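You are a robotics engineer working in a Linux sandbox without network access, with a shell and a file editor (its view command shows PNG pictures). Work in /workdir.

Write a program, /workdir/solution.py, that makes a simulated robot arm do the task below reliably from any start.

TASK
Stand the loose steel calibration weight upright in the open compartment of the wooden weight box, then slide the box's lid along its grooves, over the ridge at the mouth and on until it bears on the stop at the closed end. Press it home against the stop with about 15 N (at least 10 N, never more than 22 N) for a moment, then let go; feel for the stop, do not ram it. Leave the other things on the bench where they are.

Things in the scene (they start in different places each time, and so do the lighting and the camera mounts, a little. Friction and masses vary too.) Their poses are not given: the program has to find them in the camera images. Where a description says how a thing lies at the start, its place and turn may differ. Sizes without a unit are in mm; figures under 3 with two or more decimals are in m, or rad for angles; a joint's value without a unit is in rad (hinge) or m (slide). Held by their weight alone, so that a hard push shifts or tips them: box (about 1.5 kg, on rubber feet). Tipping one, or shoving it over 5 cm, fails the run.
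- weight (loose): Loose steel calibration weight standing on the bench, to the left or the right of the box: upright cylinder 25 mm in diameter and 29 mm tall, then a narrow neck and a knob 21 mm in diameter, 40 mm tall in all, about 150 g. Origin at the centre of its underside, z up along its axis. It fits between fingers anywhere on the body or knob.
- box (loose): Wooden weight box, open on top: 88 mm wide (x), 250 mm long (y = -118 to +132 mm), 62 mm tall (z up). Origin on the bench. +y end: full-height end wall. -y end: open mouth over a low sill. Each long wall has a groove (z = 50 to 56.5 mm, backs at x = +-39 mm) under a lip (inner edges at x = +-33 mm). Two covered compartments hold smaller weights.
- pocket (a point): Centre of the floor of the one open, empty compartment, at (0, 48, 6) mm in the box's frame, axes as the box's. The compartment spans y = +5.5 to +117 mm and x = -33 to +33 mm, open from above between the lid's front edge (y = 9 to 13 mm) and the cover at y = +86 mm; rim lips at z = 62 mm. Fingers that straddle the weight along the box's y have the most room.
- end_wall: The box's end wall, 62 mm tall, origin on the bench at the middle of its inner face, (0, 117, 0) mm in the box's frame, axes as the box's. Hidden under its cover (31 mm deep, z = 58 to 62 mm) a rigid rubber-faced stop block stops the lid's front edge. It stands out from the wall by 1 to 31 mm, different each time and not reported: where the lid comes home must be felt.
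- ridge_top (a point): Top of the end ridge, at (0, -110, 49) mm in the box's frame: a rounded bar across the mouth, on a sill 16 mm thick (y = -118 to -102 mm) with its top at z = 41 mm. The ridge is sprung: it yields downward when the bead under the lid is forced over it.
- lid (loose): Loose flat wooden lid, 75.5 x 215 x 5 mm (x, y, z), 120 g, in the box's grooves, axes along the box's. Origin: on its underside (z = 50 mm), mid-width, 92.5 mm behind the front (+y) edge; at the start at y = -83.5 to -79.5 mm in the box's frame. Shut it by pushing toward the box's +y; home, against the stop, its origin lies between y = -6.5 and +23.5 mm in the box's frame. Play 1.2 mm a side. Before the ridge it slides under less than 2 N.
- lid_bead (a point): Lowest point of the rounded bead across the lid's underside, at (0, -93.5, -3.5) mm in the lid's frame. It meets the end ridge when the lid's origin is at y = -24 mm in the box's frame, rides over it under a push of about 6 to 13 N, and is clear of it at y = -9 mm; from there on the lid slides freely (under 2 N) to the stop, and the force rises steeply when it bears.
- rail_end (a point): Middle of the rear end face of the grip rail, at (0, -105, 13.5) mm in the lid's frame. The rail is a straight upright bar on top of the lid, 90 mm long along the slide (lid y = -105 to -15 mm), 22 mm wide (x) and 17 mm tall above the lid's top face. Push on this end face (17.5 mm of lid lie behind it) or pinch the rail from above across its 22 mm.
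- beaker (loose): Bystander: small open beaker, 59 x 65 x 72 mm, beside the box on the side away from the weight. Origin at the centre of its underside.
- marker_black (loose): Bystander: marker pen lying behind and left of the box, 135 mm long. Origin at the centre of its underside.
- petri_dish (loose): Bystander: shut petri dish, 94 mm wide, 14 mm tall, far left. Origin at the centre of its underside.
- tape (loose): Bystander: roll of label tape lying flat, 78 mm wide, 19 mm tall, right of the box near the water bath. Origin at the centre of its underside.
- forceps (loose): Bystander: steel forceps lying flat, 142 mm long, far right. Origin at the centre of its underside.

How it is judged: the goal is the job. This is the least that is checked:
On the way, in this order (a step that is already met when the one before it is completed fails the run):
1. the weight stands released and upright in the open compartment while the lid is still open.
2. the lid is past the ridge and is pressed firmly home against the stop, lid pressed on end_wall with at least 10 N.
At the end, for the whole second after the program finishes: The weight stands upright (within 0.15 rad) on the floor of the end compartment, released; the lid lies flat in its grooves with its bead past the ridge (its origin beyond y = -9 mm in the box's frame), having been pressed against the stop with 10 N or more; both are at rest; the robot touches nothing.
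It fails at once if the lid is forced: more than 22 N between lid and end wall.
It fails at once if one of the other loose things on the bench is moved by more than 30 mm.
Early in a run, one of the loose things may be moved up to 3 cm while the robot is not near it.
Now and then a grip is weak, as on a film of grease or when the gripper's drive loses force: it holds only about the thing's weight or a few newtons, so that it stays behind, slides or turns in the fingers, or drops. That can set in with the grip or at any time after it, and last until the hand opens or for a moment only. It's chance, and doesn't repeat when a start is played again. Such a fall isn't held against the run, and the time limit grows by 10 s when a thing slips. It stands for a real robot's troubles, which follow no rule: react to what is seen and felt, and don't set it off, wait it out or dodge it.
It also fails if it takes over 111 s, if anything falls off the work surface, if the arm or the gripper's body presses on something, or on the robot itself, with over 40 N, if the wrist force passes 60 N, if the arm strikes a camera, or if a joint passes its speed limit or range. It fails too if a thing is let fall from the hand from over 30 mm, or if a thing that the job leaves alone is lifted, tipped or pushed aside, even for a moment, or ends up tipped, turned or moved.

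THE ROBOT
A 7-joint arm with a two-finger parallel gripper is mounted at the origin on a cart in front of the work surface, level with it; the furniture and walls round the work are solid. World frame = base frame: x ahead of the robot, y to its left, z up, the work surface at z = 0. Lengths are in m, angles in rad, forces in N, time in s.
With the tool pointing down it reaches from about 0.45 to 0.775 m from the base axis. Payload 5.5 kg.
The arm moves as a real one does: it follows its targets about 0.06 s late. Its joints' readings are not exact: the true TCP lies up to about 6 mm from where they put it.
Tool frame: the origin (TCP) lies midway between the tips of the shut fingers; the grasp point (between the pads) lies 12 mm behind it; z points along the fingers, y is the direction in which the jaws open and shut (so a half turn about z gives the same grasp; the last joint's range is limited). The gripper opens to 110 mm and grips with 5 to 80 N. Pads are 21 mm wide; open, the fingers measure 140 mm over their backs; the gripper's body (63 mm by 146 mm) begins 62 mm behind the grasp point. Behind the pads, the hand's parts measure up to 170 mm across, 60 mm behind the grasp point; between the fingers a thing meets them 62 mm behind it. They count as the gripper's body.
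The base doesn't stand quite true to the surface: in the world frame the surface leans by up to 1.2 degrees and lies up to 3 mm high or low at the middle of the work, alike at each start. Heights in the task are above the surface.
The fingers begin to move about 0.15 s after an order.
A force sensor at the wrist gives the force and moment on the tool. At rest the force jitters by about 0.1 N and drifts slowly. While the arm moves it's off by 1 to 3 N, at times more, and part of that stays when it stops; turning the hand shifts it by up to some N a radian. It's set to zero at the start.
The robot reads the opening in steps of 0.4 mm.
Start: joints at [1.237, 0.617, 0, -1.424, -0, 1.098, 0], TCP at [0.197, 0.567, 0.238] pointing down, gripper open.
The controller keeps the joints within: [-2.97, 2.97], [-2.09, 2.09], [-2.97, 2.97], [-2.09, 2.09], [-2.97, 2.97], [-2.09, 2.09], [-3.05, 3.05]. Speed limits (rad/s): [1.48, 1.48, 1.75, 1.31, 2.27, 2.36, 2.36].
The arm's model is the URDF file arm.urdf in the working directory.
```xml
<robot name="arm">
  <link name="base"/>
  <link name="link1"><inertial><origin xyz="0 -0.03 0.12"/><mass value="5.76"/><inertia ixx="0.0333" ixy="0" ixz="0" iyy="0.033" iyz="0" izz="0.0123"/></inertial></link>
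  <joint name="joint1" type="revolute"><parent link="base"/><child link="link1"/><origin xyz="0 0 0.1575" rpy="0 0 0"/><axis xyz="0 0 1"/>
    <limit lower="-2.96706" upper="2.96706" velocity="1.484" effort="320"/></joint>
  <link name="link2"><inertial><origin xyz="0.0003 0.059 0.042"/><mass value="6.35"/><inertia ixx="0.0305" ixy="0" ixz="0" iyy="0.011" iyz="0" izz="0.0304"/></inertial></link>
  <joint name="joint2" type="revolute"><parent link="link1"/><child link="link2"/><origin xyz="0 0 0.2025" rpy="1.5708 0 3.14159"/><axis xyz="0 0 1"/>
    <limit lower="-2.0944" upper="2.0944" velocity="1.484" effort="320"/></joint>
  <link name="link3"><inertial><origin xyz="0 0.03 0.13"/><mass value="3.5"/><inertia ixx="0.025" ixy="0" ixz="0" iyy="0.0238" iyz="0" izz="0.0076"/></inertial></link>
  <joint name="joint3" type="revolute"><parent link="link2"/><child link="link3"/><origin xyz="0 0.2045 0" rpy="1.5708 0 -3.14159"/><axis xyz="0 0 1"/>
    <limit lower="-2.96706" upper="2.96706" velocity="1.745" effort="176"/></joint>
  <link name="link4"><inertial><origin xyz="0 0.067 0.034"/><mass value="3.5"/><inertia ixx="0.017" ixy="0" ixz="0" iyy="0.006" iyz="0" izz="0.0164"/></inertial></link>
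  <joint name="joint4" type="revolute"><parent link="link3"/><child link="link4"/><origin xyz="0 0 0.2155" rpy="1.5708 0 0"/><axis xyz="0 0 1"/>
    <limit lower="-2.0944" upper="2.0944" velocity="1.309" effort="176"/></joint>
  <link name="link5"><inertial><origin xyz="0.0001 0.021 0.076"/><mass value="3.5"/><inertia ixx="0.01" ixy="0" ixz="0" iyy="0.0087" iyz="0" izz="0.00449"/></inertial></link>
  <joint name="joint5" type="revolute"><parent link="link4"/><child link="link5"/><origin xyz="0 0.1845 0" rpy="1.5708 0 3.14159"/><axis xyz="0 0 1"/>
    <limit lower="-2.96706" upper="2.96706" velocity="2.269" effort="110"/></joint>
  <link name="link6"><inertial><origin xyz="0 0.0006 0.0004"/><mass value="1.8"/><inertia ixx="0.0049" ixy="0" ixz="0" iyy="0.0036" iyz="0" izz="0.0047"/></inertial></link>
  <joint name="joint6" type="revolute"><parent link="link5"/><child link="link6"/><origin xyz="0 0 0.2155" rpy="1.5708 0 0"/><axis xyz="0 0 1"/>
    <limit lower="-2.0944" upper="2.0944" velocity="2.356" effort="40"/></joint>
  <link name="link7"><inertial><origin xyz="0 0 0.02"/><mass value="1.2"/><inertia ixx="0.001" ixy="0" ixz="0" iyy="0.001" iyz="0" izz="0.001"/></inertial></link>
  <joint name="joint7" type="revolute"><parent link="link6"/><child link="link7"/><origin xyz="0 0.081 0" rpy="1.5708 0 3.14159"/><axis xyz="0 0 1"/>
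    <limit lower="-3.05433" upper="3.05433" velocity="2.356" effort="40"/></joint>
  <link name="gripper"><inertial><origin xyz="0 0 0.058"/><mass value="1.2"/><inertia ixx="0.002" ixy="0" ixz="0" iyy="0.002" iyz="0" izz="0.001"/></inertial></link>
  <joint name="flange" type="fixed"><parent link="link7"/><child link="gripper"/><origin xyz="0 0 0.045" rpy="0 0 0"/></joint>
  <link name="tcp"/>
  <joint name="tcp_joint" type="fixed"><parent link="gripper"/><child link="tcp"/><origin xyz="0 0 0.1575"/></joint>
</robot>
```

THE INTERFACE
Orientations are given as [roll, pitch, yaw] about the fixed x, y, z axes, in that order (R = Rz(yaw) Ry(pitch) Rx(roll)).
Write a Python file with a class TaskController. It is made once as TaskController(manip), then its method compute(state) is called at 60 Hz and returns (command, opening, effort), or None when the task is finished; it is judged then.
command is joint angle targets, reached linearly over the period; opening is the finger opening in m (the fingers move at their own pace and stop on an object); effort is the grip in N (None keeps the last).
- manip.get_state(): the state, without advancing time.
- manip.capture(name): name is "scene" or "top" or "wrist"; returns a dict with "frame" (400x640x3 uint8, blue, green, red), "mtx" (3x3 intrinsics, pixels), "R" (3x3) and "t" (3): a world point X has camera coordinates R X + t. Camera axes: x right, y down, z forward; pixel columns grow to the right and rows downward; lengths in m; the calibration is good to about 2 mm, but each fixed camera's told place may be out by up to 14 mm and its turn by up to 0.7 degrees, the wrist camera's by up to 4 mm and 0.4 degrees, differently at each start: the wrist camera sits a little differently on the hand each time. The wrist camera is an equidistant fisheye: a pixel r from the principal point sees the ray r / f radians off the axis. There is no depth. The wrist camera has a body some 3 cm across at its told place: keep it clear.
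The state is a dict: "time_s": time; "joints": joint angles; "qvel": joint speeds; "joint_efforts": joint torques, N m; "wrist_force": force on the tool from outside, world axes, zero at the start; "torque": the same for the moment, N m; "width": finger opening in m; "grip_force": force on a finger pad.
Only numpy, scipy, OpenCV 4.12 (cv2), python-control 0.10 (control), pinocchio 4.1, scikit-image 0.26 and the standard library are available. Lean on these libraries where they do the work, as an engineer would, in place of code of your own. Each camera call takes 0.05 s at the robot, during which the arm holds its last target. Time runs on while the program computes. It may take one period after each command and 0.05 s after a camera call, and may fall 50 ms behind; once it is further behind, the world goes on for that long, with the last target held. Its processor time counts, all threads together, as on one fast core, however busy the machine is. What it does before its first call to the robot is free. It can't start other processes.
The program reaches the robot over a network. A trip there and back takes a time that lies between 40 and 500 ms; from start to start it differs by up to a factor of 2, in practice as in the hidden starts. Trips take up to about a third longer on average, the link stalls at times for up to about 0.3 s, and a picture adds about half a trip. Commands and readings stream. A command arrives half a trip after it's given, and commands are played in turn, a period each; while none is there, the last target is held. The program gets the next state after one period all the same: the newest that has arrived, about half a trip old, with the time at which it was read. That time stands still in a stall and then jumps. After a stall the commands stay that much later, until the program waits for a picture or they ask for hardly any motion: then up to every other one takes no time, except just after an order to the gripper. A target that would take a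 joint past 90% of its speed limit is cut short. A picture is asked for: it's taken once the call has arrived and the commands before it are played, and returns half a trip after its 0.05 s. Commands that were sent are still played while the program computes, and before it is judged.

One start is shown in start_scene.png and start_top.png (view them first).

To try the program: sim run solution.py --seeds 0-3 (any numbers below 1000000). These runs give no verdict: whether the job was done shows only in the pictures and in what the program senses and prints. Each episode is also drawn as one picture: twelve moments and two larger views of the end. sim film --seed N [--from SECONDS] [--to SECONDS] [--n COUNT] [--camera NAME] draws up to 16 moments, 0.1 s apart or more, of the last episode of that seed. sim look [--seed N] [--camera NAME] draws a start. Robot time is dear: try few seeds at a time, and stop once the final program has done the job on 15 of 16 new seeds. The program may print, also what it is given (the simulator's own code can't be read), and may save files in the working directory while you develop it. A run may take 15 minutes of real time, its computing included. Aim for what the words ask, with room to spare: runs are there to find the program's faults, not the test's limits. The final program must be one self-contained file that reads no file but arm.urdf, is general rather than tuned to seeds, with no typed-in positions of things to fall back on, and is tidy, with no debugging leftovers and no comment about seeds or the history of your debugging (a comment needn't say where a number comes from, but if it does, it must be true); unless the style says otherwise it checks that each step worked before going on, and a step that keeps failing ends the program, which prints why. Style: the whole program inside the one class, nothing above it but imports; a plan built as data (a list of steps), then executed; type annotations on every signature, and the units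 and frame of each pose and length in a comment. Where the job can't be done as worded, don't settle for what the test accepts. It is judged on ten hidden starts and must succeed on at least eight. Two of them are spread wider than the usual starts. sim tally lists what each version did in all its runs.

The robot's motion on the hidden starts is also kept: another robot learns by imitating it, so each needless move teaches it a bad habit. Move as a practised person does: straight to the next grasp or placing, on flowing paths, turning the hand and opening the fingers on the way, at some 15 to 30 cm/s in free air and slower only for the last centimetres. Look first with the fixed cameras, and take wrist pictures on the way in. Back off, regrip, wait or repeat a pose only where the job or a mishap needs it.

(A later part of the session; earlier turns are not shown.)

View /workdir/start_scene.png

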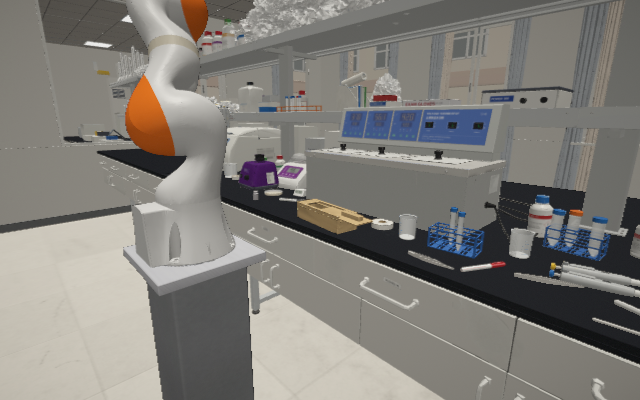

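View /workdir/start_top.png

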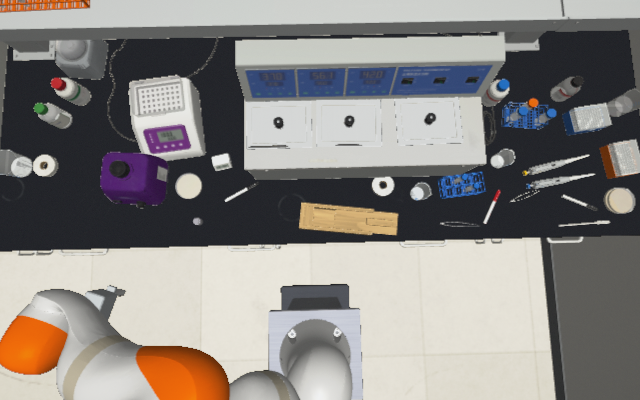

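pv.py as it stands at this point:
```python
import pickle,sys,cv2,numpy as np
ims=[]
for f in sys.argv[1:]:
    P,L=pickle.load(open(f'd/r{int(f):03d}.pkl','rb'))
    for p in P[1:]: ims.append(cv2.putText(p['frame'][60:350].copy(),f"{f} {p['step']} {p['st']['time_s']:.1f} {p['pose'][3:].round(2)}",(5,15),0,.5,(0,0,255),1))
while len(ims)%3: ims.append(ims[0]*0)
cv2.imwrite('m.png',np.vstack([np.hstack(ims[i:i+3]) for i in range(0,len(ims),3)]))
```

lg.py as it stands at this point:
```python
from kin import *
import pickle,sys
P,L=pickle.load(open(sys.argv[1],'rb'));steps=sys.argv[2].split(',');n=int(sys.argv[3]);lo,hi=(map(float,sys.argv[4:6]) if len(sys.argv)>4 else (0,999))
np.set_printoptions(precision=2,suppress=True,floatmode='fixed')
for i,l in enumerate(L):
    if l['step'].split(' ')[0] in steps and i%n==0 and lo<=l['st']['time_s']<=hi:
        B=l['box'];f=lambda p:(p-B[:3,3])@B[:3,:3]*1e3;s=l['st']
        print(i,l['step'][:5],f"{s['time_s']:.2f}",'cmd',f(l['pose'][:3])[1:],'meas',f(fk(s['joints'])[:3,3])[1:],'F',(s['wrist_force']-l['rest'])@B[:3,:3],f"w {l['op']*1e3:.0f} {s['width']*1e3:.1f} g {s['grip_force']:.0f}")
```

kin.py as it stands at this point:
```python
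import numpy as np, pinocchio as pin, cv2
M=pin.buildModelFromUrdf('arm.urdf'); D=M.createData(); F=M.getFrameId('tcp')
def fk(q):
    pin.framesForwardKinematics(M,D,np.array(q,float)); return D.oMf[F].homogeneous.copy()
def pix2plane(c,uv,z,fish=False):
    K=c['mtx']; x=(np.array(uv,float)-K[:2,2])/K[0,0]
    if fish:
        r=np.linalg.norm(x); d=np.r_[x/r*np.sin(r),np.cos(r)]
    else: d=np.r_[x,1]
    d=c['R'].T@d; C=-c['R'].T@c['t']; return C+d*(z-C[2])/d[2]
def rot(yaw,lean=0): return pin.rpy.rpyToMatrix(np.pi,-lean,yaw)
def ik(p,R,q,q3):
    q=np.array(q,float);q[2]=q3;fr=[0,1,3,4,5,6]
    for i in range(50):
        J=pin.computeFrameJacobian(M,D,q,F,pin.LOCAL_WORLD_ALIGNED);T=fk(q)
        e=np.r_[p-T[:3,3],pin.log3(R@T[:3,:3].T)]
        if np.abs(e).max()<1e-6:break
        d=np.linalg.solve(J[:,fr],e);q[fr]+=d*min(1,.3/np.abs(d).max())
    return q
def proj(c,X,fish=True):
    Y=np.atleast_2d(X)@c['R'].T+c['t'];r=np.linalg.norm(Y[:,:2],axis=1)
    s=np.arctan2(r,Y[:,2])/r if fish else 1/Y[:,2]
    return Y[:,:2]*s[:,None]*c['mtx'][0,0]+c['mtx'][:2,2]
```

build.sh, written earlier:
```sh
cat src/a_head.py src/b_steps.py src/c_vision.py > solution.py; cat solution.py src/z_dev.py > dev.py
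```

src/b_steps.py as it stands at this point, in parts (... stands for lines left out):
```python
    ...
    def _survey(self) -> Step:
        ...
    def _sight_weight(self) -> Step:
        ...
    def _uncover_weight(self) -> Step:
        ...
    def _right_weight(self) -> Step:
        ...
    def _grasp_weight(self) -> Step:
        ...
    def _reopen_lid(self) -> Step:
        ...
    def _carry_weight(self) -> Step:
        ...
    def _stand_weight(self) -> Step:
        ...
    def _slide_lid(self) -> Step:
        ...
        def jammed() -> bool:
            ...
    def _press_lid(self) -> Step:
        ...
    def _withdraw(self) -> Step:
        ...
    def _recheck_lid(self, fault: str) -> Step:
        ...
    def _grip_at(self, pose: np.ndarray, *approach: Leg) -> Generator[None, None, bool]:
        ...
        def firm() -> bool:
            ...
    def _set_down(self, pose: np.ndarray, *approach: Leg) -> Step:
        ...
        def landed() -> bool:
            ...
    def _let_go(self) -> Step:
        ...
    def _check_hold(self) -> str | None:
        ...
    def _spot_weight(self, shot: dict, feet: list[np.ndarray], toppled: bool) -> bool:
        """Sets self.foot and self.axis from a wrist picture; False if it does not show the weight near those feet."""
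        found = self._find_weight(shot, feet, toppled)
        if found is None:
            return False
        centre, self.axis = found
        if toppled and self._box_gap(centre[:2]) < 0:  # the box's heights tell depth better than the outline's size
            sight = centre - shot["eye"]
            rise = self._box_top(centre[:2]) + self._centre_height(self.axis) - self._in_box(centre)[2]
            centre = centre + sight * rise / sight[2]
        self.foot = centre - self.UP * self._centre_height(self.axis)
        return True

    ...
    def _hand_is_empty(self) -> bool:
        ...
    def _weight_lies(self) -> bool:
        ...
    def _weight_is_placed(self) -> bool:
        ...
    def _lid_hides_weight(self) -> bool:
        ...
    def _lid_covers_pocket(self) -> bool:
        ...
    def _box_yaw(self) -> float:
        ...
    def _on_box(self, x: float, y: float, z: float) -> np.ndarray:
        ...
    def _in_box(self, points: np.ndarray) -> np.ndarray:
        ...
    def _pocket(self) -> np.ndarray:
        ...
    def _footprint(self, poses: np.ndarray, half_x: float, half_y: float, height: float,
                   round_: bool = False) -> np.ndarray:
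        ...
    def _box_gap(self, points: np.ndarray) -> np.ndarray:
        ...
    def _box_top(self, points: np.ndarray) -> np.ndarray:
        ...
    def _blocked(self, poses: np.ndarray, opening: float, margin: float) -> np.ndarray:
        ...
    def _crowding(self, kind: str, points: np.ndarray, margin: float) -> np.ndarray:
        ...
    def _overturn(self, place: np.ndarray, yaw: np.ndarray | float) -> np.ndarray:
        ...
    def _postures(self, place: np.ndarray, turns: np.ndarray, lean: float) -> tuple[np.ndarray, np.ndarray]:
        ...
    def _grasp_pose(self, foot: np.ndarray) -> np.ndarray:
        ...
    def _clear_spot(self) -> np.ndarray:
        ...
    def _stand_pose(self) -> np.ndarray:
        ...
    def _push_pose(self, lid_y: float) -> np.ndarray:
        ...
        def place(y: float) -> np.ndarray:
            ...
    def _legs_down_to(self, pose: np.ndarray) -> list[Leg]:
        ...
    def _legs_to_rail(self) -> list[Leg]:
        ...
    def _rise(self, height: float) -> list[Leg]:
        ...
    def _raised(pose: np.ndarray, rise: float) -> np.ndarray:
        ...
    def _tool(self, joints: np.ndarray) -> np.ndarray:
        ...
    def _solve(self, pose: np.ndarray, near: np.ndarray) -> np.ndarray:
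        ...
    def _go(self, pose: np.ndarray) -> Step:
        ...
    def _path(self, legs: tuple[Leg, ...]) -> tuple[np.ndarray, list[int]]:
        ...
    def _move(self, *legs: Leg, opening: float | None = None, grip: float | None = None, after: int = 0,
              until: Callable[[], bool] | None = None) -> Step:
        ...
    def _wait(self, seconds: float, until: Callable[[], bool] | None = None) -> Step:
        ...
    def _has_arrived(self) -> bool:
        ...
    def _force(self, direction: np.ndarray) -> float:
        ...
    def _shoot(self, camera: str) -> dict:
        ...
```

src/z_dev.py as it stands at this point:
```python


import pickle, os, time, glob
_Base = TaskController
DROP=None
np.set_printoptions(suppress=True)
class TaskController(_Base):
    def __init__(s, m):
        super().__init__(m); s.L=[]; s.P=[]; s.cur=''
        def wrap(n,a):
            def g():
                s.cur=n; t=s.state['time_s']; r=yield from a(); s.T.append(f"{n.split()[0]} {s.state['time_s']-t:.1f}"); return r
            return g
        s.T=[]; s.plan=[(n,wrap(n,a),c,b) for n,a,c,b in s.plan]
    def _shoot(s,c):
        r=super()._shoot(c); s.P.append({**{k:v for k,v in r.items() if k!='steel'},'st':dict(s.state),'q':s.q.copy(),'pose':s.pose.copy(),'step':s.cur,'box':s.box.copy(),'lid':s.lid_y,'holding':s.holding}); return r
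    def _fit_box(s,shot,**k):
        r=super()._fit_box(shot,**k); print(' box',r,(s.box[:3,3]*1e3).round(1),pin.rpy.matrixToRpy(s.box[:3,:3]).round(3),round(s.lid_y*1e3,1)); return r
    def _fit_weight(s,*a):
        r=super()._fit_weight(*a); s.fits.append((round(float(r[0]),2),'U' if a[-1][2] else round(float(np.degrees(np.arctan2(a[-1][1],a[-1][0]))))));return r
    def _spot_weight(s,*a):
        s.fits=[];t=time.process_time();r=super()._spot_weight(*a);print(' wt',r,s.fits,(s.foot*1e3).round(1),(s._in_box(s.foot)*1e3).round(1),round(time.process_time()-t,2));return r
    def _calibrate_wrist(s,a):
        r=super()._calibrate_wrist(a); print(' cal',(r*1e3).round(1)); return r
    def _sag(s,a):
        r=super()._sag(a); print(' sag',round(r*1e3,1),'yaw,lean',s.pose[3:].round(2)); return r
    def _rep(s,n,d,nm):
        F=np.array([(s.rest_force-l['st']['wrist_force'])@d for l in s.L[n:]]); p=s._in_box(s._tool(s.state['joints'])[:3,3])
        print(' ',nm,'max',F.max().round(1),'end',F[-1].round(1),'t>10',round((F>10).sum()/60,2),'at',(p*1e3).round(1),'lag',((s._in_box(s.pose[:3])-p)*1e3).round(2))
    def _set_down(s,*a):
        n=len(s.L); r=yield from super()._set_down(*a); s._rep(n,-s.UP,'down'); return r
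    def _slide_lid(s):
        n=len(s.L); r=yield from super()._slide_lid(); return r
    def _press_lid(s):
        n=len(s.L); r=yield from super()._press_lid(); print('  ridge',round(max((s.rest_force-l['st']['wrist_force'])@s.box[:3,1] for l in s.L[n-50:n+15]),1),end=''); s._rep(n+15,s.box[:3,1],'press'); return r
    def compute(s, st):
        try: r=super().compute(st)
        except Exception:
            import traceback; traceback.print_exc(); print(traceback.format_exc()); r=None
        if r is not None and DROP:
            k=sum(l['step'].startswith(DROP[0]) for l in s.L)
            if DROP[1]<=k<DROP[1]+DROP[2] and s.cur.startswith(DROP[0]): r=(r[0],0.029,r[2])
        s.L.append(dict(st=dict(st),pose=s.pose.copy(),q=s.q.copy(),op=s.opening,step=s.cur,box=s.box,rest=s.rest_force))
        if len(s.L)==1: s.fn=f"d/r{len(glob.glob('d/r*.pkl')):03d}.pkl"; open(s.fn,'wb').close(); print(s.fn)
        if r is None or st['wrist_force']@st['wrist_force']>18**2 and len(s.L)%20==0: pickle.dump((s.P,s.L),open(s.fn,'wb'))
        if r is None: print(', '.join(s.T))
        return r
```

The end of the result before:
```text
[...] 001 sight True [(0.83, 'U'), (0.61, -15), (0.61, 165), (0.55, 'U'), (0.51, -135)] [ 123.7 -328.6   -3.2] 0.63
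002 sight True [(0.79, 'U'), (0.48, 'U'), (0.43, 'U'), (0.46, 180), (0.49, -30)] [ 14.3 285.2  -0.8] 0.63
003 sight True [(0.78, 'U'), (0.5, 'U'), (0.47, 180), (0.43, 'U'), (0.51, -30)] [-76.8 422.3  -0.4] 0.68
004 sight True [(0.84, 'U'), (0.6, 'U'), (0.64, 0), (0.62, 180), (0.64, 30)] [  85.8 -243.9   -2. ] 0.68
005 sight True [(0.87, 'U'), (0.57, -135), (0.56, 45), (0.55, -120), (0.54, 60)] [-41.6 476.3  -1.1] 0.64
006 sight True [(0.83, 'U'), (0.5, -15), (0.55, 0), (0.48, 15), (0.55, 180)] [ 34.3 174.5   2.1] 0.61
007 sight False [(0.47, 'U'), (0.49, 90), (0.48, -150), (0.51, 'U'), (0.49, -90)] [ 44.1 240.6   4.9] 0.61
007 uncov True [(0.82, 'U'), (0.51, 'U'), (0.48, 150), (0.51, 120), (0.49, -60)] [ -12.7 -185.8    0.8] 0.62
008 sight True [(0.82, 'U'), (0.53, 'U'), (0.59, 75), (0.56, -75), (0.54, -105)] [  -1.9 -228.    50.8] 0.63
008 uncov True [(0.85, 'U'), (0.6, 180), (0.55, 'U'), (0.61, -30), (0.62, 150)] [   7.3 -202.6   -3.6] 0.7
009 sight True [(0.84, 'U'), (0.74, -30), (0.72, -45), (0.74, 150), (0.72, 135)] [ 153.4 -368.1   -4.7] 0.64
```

```bash
cd /workdir; python - <<'E'
s=open('src/b_steps.py').read()
a=s.index("        if toppled and self._box_gap(centre");b=s.index("        self.foot = centre - self.UP")
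s=s[:a]+'''        rise = self._box_top(centre[:2]) + self._centre_height(self.axis) - self._in_box(centre)[2]
        if toppled and abs(rise) < 0.025:  # the box's known heights tell depth better than the outline's size
            sight = centre - shot["eye"]
            centre = centre + sight * rise / sight[2]
'''+s[b:]
open('src/b_steps.py','w').write(s)
s=open('src/z_dev.py').read()
s=s.replace("""s.fn=f"d/r{len(glob.glob('d/r*.pkl')):03d}.pkl"; open(s.fn,'wb').close(); print(s.fn)""","""
            for k in range(999):
                try: s.fn=f"d/r{k:03d}.pkl"; open(s.fn,'xb').close(); print(s.fn); break
                except FileExistsError: pass""")
open('src/z_dev.py','w').write(s)
E
sh build.sh; cat > dr.sh <<'E'
sed "s/^DROP=None/DROP=$2/" dev.py > dev_drop.py; sim run dev_drop.py --seeds $1
E
sh dr.sh 6 "('carry',0,25)"; sh dr.sh 7 "('carry',45,20)"; sh dr.sh 9 "('carry',50,20)"
```

```text
seed 6: ran (24.86 s, 1.12 s of it while the program computed)
  peaks (forces smoothed over 0.04 s; joint_speed as a share of its limit): {'wrist_N': 14.68, 'joint_speed': 0.74}
  printed:
     box True [ 473.9 -107.6   -0. ] [-0.    -0.    -0.073] -81.5
    d/r010.pkl
     cal [-0.3  1.6  2.3]
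     wt True [(0.81, 'U'), (0.81, 'U')] [529.  368.8  -8.6] [ 20.  479.1  -8.6] 0.02
    Could not carry the weight: it slipped from the fingers.
     wt True [(0.81, 'U'), (0.45, 'U'), (0.47, 'U'), (0.54, 30), (0.52, -150)] [526.4 367.2  -0. ] [ 17.6 477.4   0. ] 0.67
     box True [ 470.9 -106.3   -0.2] [-0.015  0.003 -0.076] -80.7
     sag 5.5 yaw,lean [ 6.21 -0.  ]
      down max 13.7 end 2.4 t>10 0.53 at [ 0.1 48.7 19.1] lag [-0.14  0.02 -0.13]
     box True [ 470.9 -105.9   -0.5] [-0.015  0.007 -0.077] -80.4
     wt True [(0.81, 'U'), (0.53, 15), (0.55, 30), (0.51, -150), (0.46, 45)] [476.6 -57.4   4.7] [ 2.  48.8  6. ] 0.09
      ridge 12.3  press max 14.2 end 14.2 t>10 0.98 at [  -0.1 -115.6   61.1] lag [ 0.13  1.03 -0.06]
    survey 0.2, sight 2.4, grasp 1.9, carry 0.8, sight 0.7, grasp 2.9, carry 2.5, stand 3.3, slide 3.2, press 4.6, withdraw 1.0
seed 6 drawn, picture: /workdir/pics/film_13_6.png
1 run
seed 7: ran (42.25 s, 4.26 s of it while the program computed)
  peaks (forces smoothed over 0.04 s; joint_speed as a share of its limit): {'wrist_N': 10.19, 'joint_speed': 0.91}
  printed:
     box True [494.5 158.   -0. ] [-0.   -0.   -0.16] -81.5
    d/r011.pkl
     cal [-0.8 -0.6 -0.1]
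     wt True [(0.8, 'U'), (0.8, 'U')] [475.2 393.8  -9.9] [-56.6 229.7  -9.9] 0.01
    Could not carry the weight: it slipped from the fingers.
     box True [493.6 155.8  -2.7] [-0.013  0.003 -0.163] -80.3
     wt True [(0.76, -75), (0.56, 90), (0.76, -75), (0.57, 105), (0.52, 'U')] [494.4 312.9  -4.6] [-24.7 155.1  -0. ] 0.92
      down max 7.1 end 0.1 t>10 0.0 at [-105.5  311.2    3.6] lag [-0.03 -0.08 -0.11]
      down max 10.0 end 1.1 t>10 0.02 at [-108.4  306.8   11.3] lag [ 2.83  4.28 -0.83]
     box False [493.6 155.8  -2.7] [-0.013  0.003 -0.163] -80.3
     wt True [(0.8, 'U'), (0.48, -45), (0.48, 135), (0.47, -30), (0.46, -60)] [434.4 470.7  -6.2] [-109.5  301.1    0. ] 0.59
    Could not grasp the weight: the fingers did not close firmly on its body.
     box False [493.6 155.8  -2.7] [-0.013  0.003 -0.163] -80.3
     wt True [(0.8, 'U'), (0.47, -30), (0.47, -45), (0.46, 135), (0.43, -15)] [434.4 470.5  -6.2] [-109.5  300.9    0. ] 0.62
    Could not grasp the weight: the fingers did not close firmly on its body.
     box False [493.6 155.8  -2.7] [-0.013  0.003 -0.163] -80.3
     wt True [(0.8, 'U'), (0.47, -45), (0.48, 135), (0.48, -30), (0.44, -15)] [434.6 470.5  -6.2] [-109.3  300.9    0. ] 0.58
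    Could not grasp the weight: the fingers did not close firmly on its body.
     box False [493.6 155.8  -2.7] [-0.013  0.003 -0.163] -80.3
     wt True [(0.8, 'U'), (0.46, -45), (0.47, 135), (0.43, -15), (0.48, -30)] [434.4 470.4  -6.2] [-109.5  300.8    0. ] 0.67
    Could not grasp the weight: the fingers did not close firmly on its body.
    Giving up: that step has failed 4 times.
    survey 0.2, sight 1.9, grasp 1.9, carry 1.4, sight 0.8, right 19.2, grasp 2.9, sight 1.2, grasp 2.9, sight 1.2, grasp 2.9, sight 1.2, grasp 3.0
seed 7 drawn, picture: /workdir/pics/film_14_7.png
1 run
seed 9: stopped at 15.25 s: the arm or the gripper's body pressed on something with over 40 N (gripper body/arm wrist3 on water_bath_c13) (15.25 s, 2.17 s of it while the program computed)
  peaks (forces smoothed over 0.04 s; joint_speed as a share of its limit): {'wrist_N': 46.55, 'joint_speed': 0.73}
  printed:
     box True [521.5  28.6  -0. ] [ 0.    -0.     0.154] -81.5
    d/r012.pkl
     cal [-0.2  2.3  0.3]
     wt True [(0.79, 'U'), (0.78, 'U')] [ 542.4 -312.1   -0.8] [ -31.8 -339.8   -0.8] 0.02
    Could not carry the weight: it slipped from the fingers.
     box True [502.4  22.8  -3.7] [-0.023  0.024  0.161] -70.3
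     wt False [(0.51, 'U'), (0.51, 'U'), (0.48, -135), (0.39, 'U'), (0.47, -75)] [ 530.8 -152.6   -0. ] [  -0.2 -177.8   -0.4] 1.0
     box False [502.4  22.8  -3.7] [-0.023  0.024  0.161] -28.0
     wt True [(0.73, 90), (0.62, -90), (0.58, 'U'), (0.67, 105), (0.59, 30)] [ 591.7 -154.9   -0.8] [  59.6 -189.8   -0.1] 0.86
seed 9 drawn, picture: /workdir/pics/film_15_9.png
1 run
```

```bash
cd /workdir; python pv.py 11; cp m.png m1.png; python lg.py d/r011.pkl grasp 10 27 29.5;  python lg.py d/r010.pkl grasp 10 7 10; sim film --seed 9 --from 7 --to 15.2 --n 16 --camera wrist; sim film --seed 7 --from 6 --to 26 --n 16 --camera wrist
```

View /workdir/m1.png

View /workdir/pics/part_2_9.png

```text
1450 grasp 27.04 cmd [300.77  29.70] meas [368.39 187.81] F [-0.26 -0.15 -0.03] w 38 38.0 g 0
1460 grasp 27.20 cmd [300.94  15.65] meas [368.53 186.03] F [-0.12 -0.36  0.18] w 38 38.0 g 0
1470 grasp 27.38 cmd [301.02   9.74] meas [368.66 183.87] F [-0.12 -0.06 -0.18] w 38 38.0 g 0
1480 grasp 27.54 cmd [301.03   9.01] meas [368.74 182.81] F [-0.27 -0.13  0.17] w 0 38.0 g 0
1490 grasp 27.71 cmd [301.03   9.01] meas [368.77 182.56] F [-0.01 -0.25  0.23] w 0 38.0 g 0
1500 grasp 27.88 cmd [301.03   9.01] meas [368.76 182.58] F [-0.15 -0.26  0.25] w 0 26.4 g 0
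1510 grasp 28.04 cmd [301.03   9.01] meas [368.76 182.57] F [-0.09 -0.09  0.04] w 33 1.1 g 0
1520 grasp 28.21 cmd [301.03   9.01] meas [368.77 182.57] F [-0.25 -0.23  0.25] w 33 1.1 g 0
330 grasp 7.12 cmd [477.84 112.99] meas [477.88 123.01] F [-0.37  0.36  1.03] w 38 49.3 g 0
340 grasp 7.28 cmd [477.67 102.22] meas [477.82 115.55] F [ 0.16 -0.46  0.93] w 38 38.4 g 0
350 grasp 7.45 cmd [477.51  92.08] meas [477.87 104.93] F [-0.37  0.44  0.91] w 38 38.0 g 0
360 grasp 7.62 cmd [477.42  76.79] meas [477.56  94.70] F [-0.01 -0.38 -0.61] w 38 38.0 g 0
370 grasp 7.78 cmd [477.41  54.12] meas [477.47  81.66] F [-0.33  0.55  1.46] w 38 38.0 g 0
380 grasp 7.95 cmd [477.41  31.36] meas [477.44  60.06] F [-0.06 -0.11  0.55] w 38 38.0 g 0
390 grasp 8.12 cmd [477.41  16.41] meas [477.43  36.86] F [-0.50  0.21  0.05] w 38 38.0 g 0
400 grasp 8.29 cmd [477.41   9.97] meas [477.33  18.51] F [-0.45  0.14 -0.85] w 38 38.0 g 0
410 grasp 8.46 cmd [477.41   9.00] meas [477.33  10.71] F [-0.31  0.31  0.05] w 38 38.0 g 0
420 grasp 8.62 cmd [477.41   9.00] meas [477.38   8.95] F [0.03 0.39 0.40] w 0 38.0 g 0
430 grasp 8.78 cmd [477.41   9.00] meas [477.41   9.00] F [-0.15  0.31  0.44] w 0 34.8 g 0
picture: /workdir/pics/part_2_9.png
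picture: /workdir/pics/part_3_7.png
```

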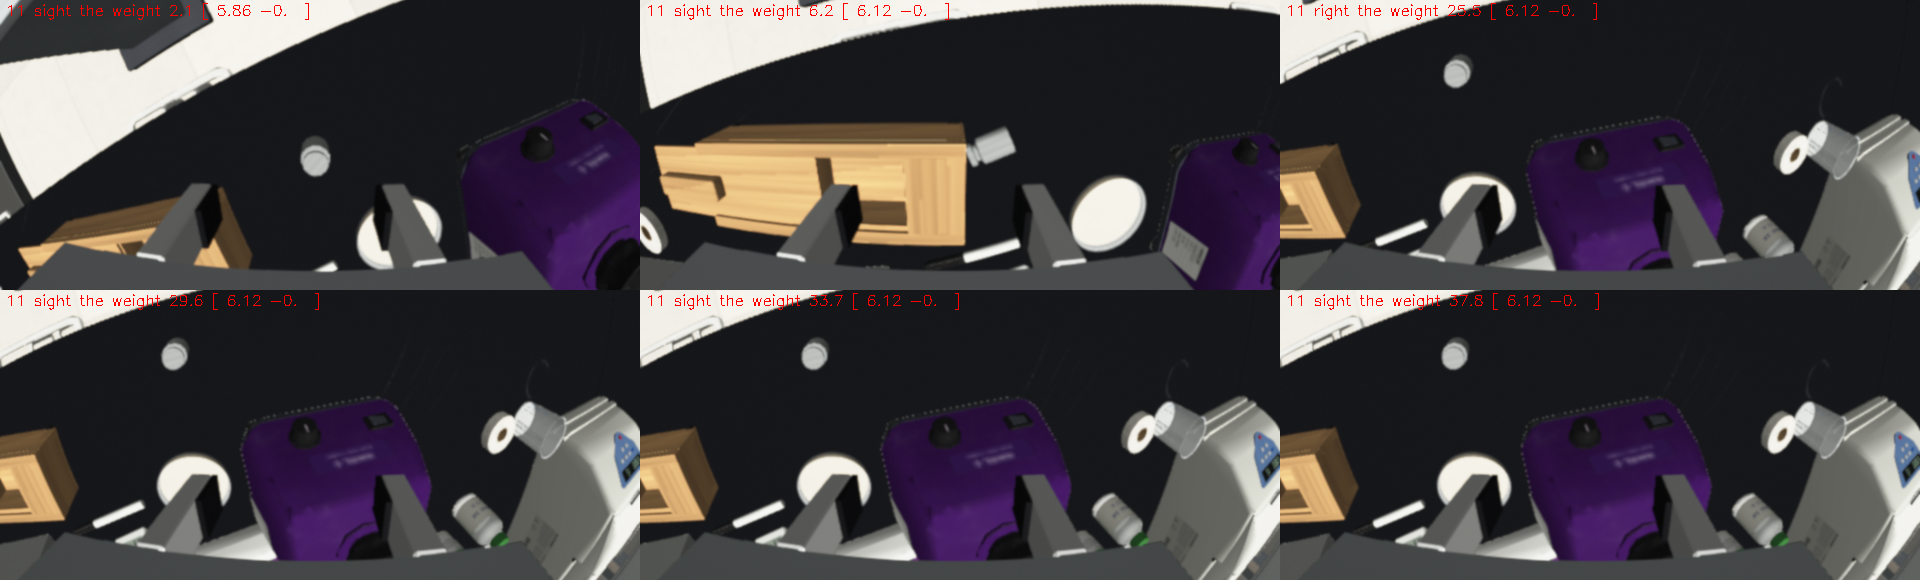

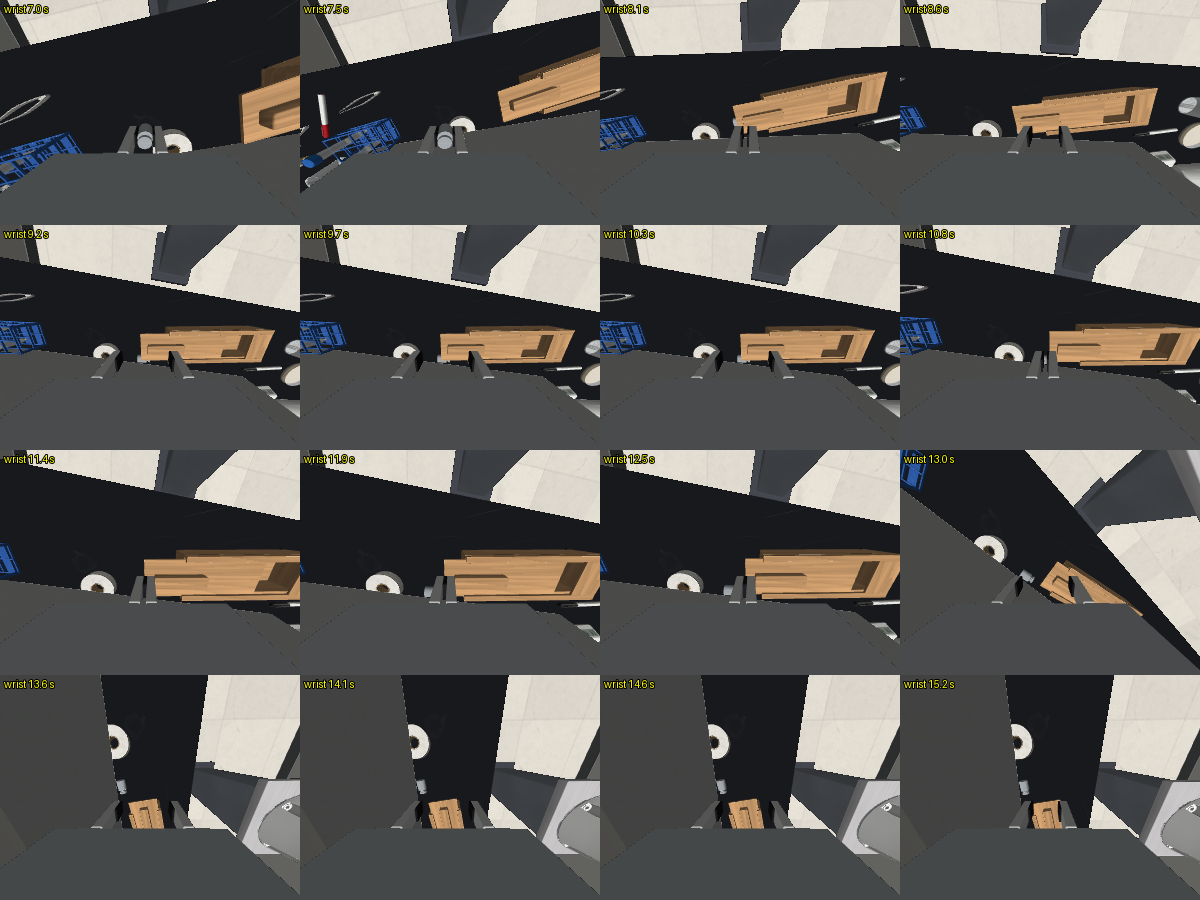

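```bash
cd /workdir; python -c "
import pickle
from kin import *
np.set_printoptions(precision=2,suppress=True,linewidth=150)
P,L=pickle.load(open('d/r011.pkl','rb'))
for l in [l for l in L if l['step'].startswith('right')][::25]:print(round(l['st']['time_s'],1),l['pose'],l['q'],round(1e3*np.linalg.norm(fk(l['q'])[:3,3]-l['pose'][:3]),1),round(l['st']['width']*1e3),(l['st']['wrist_force']-l['rest']).round(0))"
```

```text
6.0 [ 0.48  0.27  0.12  6.12 -0.  ] [ 0.52  0.68  0.   -1.66 -0.    0.8  -2.46] 0.0 78 [-2.  3.  1.]
7.7 [ 0.48  0.29  0.11  5.72 -0.  ] [ 0.54  0.73  0.   -1.62 -0.    0.79 -2.03] 0.0 45 [ 1. -1.  0.]
8.2 [ 0.49  0.32  0.08  5.06 -0.  ] [ 0.57  0.81  0.   -1.56 -0.    0.78 -1.35] 0.0 38 [-1.  0.  0.]
8.6 [ 0.49  0.32  0.03  4.97 -0.  ] [ 0.57  0.91  0.   -1.54 -0.    0.7  -1.26] 0.0 38 [0. 1. 0.]
9.0 [ 0.49  0.32  0.    4.97 -0.  ] [ 0.57  0.96  0.   -1.53 -0.    0.65 -1.26] 0.0 38 [ 1.  1. -1.]
9.4 [ 0.49  0.32  0.    4.97 -0.  ] [ 0.57  0.96  0.   -1.53 -0.    0.65 -1.26] 0.0 38 [0. 0. 0.]
9.8 [ 0.49  0.32  0.03  4.97 -0.  ] [ 0.57  0.9   0.   -1.54 -0.    0.7  -1.26] 0.0 24 [ 0. -0. -4.]
10.2 [ 0.49  0.33  0.1   4.96 -0.  ] [ 0.59  0.78  0.   -1.54 -0.    0.82 -1.23] 0.0 24 [ 0.  1. -2.]
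10.7 [ 0.46  0.43  0.11  4.8  -0.  ] [ 0.75  0.84  0.   -1.4  -0.    0.9  -0.9 ] 0.0 24 [-1.  1. -0.]
11.1 [ 0.44  0.48  0.07  4.71 -0.  ] [ 0.83  0.94  0.   -1.31 -0.    0.9  -0.74] 0.0 24 [-1.  4.  0.]
11.4 [ 0.44  0.48  0.02  4.71 -0.  ] [ 0.83  1.03  0.   -1.3  -0.    0.81 -0.74] 0.0 24 [-0.  1. -2.]
11.9 [ 0.44  0.48 -0.    4.71 -0.  ] [ 0.83  1.06  0.   -1.29 -0.    0.79 -0.74] 0.0 25 [-0.  1. -2.]
12.3 [ 0.44  0.48 -0.    4.71 -0.  ] [ 0.83  1.07  0.   -1.29 -0.    0.79 -0.74] 0.0 25 [ 0.  0. -2.]
12.7 [ 0.44  0.48 -0.    4.71 -0.  ] [ 0.83  1.07  0.   -1.29 -0.    0.79 -0.74] 0.0 25 [-1. -1.  6.]
13.2 [ 0.44  0.48  0.    4.71 -0.01] [ 0.83  1.05  0.   -1.3   0.01  0.79 -0.75] 0.0 33 [ 0.  0. -0.]
13.6 [ 0.44  0.48  0.01  4.71 -0.3 ] [ 0.73  0.98  0.   -1.51  0.47  0.5  -1.23] 0.0 33 [0. 0. 0.]
14.0 [ 0.44  0.48  0.01  4.71 -0.53] [ 0.65  0.98  0.   -1.62  1.15  0.46 -1.96] 0.0 33 [ 0. -0. -0.]
14.4 [ 0.44  0.48  0.01  4.71 -0.78] [ 0.57  1.04  0.   -1.69  1.67  0.64 -2.53] 0.0 33 [1. 1. 0.]
14.8 [ 0.44  0.48  0.01  4.71 -0.79] [ 0.57  1.04  0.   -1.69  1.68  0.64 -2.55] 0.0 33 [ 0. -0.  0.]
15.2 [ 0.44  0.48  0.02  4.71 -0.77] [ 0.57  1.    0.   -1.7   1.63  0.63 -2.48] 0.0 24 [ 1. -0. -2.]
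15.7 [ 0.44  0.48  0.03  4.71 -0.51] [ 0.66  0.93  0.   -1.63  1.05  0.47 -1.84] 0.0 24 [-0. -1. -1.]
16.1 [ 0.44  0.48  0.03  4.71 -0.26] [ 0.75  0.94  0.   -1.49  0.36  0.56 -1.12] 0.0 24 [-0. -1. -1.]
16.5 [0.44 0.48 0.03 4.71 0.11] [ 0.86  1.06  0.   -1.2  -0.09  0.96 -0.66] 0.0 24 [ 0. -1. -1.]
16.9 [0.44 0.48 0.03 4.71 0.45] [ 0.94  1.27  0.   -0.82 -0.26  1.43 -0.54] 0.0 24 [ 0. -0. -1.]
17.3 [0.44 0.48 0.03 4.71 0.68] [ 0.98  1.49  0.   -0.45 -0.37  1.78 -0.56] 0.0 24 [ 1. -0. -1.]
17.7 [0.44 0.48 0.03 4.71 0.76] [ 0.99  1.63  0.   -0.19 -0.42  1.96 -0.61] 0.0 24 [ 0. -0. -2.]
18.1 [0.44 0.48 0.02 4.71 0.79] [ 1.    1.8   0.    0.12 -0.46  2.08 -0.68] 4.2 24 [-2. -2. -5.]
18.6 [0.44 0.48 0.01 4.71 0.79] [ 1.    1.93  0.    0.37 -0.49  2.08 -0.73] 21.8 24 [ 1.  1. -4.]
19.0 [0.44 0.48 0.01 4.71 0.79] [ 1.    1.86  0.    0.21 -0.46  2.08 -0.69] 8.6 24 [ 0.  0. -0.]
19.4 [0.44 0.48 0.01 4.71 0.79] [ 1.    1.78  0.    0.04 -0.45  2.06 -0.65] 4.8 24 [0. 1. 1.]
19.8 [0.44 0.48 0.01 4.71 0.79] [ 1.    1.79  0.    0.06 -0.45  2.07 -0.65] 5.3 24 [ 2.  2. -1.]
20.2 [0.44 0.48 0.01 4.71 0.79] [ 1.    1.75  0.   -0.03 -0.44  2.03 -0.63] 5.0 24 [-0.  0. -2.]
20.6 [0.44 0.48 0.01 4.71 0.79] [ 1.    1.75  0.   -0.03 -0.44  2.03 -0.63] 5.0 24 [ 0.  0. -2.]
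21.1 [0.44 0.48 0.01 4.71 0.79] [ 1.    1.82  0.    0.13 -0.46  2.08 -0.67] 3.3 24 [ 0.  0. -2.]
21.5 [0.44 0.48 0.   4.71 0.79] [ 1.    1.88  0.    0.25 -0.47  2.08 -0.7 ] 10.5 24 [-0.  0. -5.]
21.9 [0.44 0.48 0.   4.71 0.79] [ 1.    1.75  0.   -0.01 -0.44  2.03 -0.63] 5.3 24 [2. 1. 5.]
22.3 [0.44 0.48 0.02 4.71 0.79] [ 1.    1.77  0.    0.05 -0.45  2.08 -0.66] 3.3 33 [2. 2. 3.]
22.7 [0.44 0.48 0.05 4.71 0.73] [ 0.99  1.87  0.    0.36 -0.47  2.08 -0.76] 36.4 38 [ 1.  0. -1.]
23.1 [0.44 0.48 0.06 4.71 0.54] [ 0.96  2.    0.    0.72 -0.4   2.08 -0.81] 54.6 38 [-0.  1. -1.]
23.6 [0.44 0.48 0.07 4.71 0.22] [ 0.89  2.08  0.    1.11 -0.18  2.08 -0.79] 72.4 38 [1. 0. 1.]
24.0 [0.44 0.48 0.09 4.71 0.  ] [ 0.83  2.08  0.    1.31  0.    2.08 -0.74] 109.0 38 [ 1. -1.  3.]
24.4 [ 0.44  0.48  0.09  5.08 -0.  ] [ 0.83  2.08  0.    1.32  0.    2.08 -1.11] 107.1 61 [ 0. -0.  0.]
24.8 [ 0.43  0.48  0.11  5.8  -0.  ] [ 0.84  2.08  0.    1.33  0.    2.08 -1.82] 103.7 80 [-0.  0.  0.]
```

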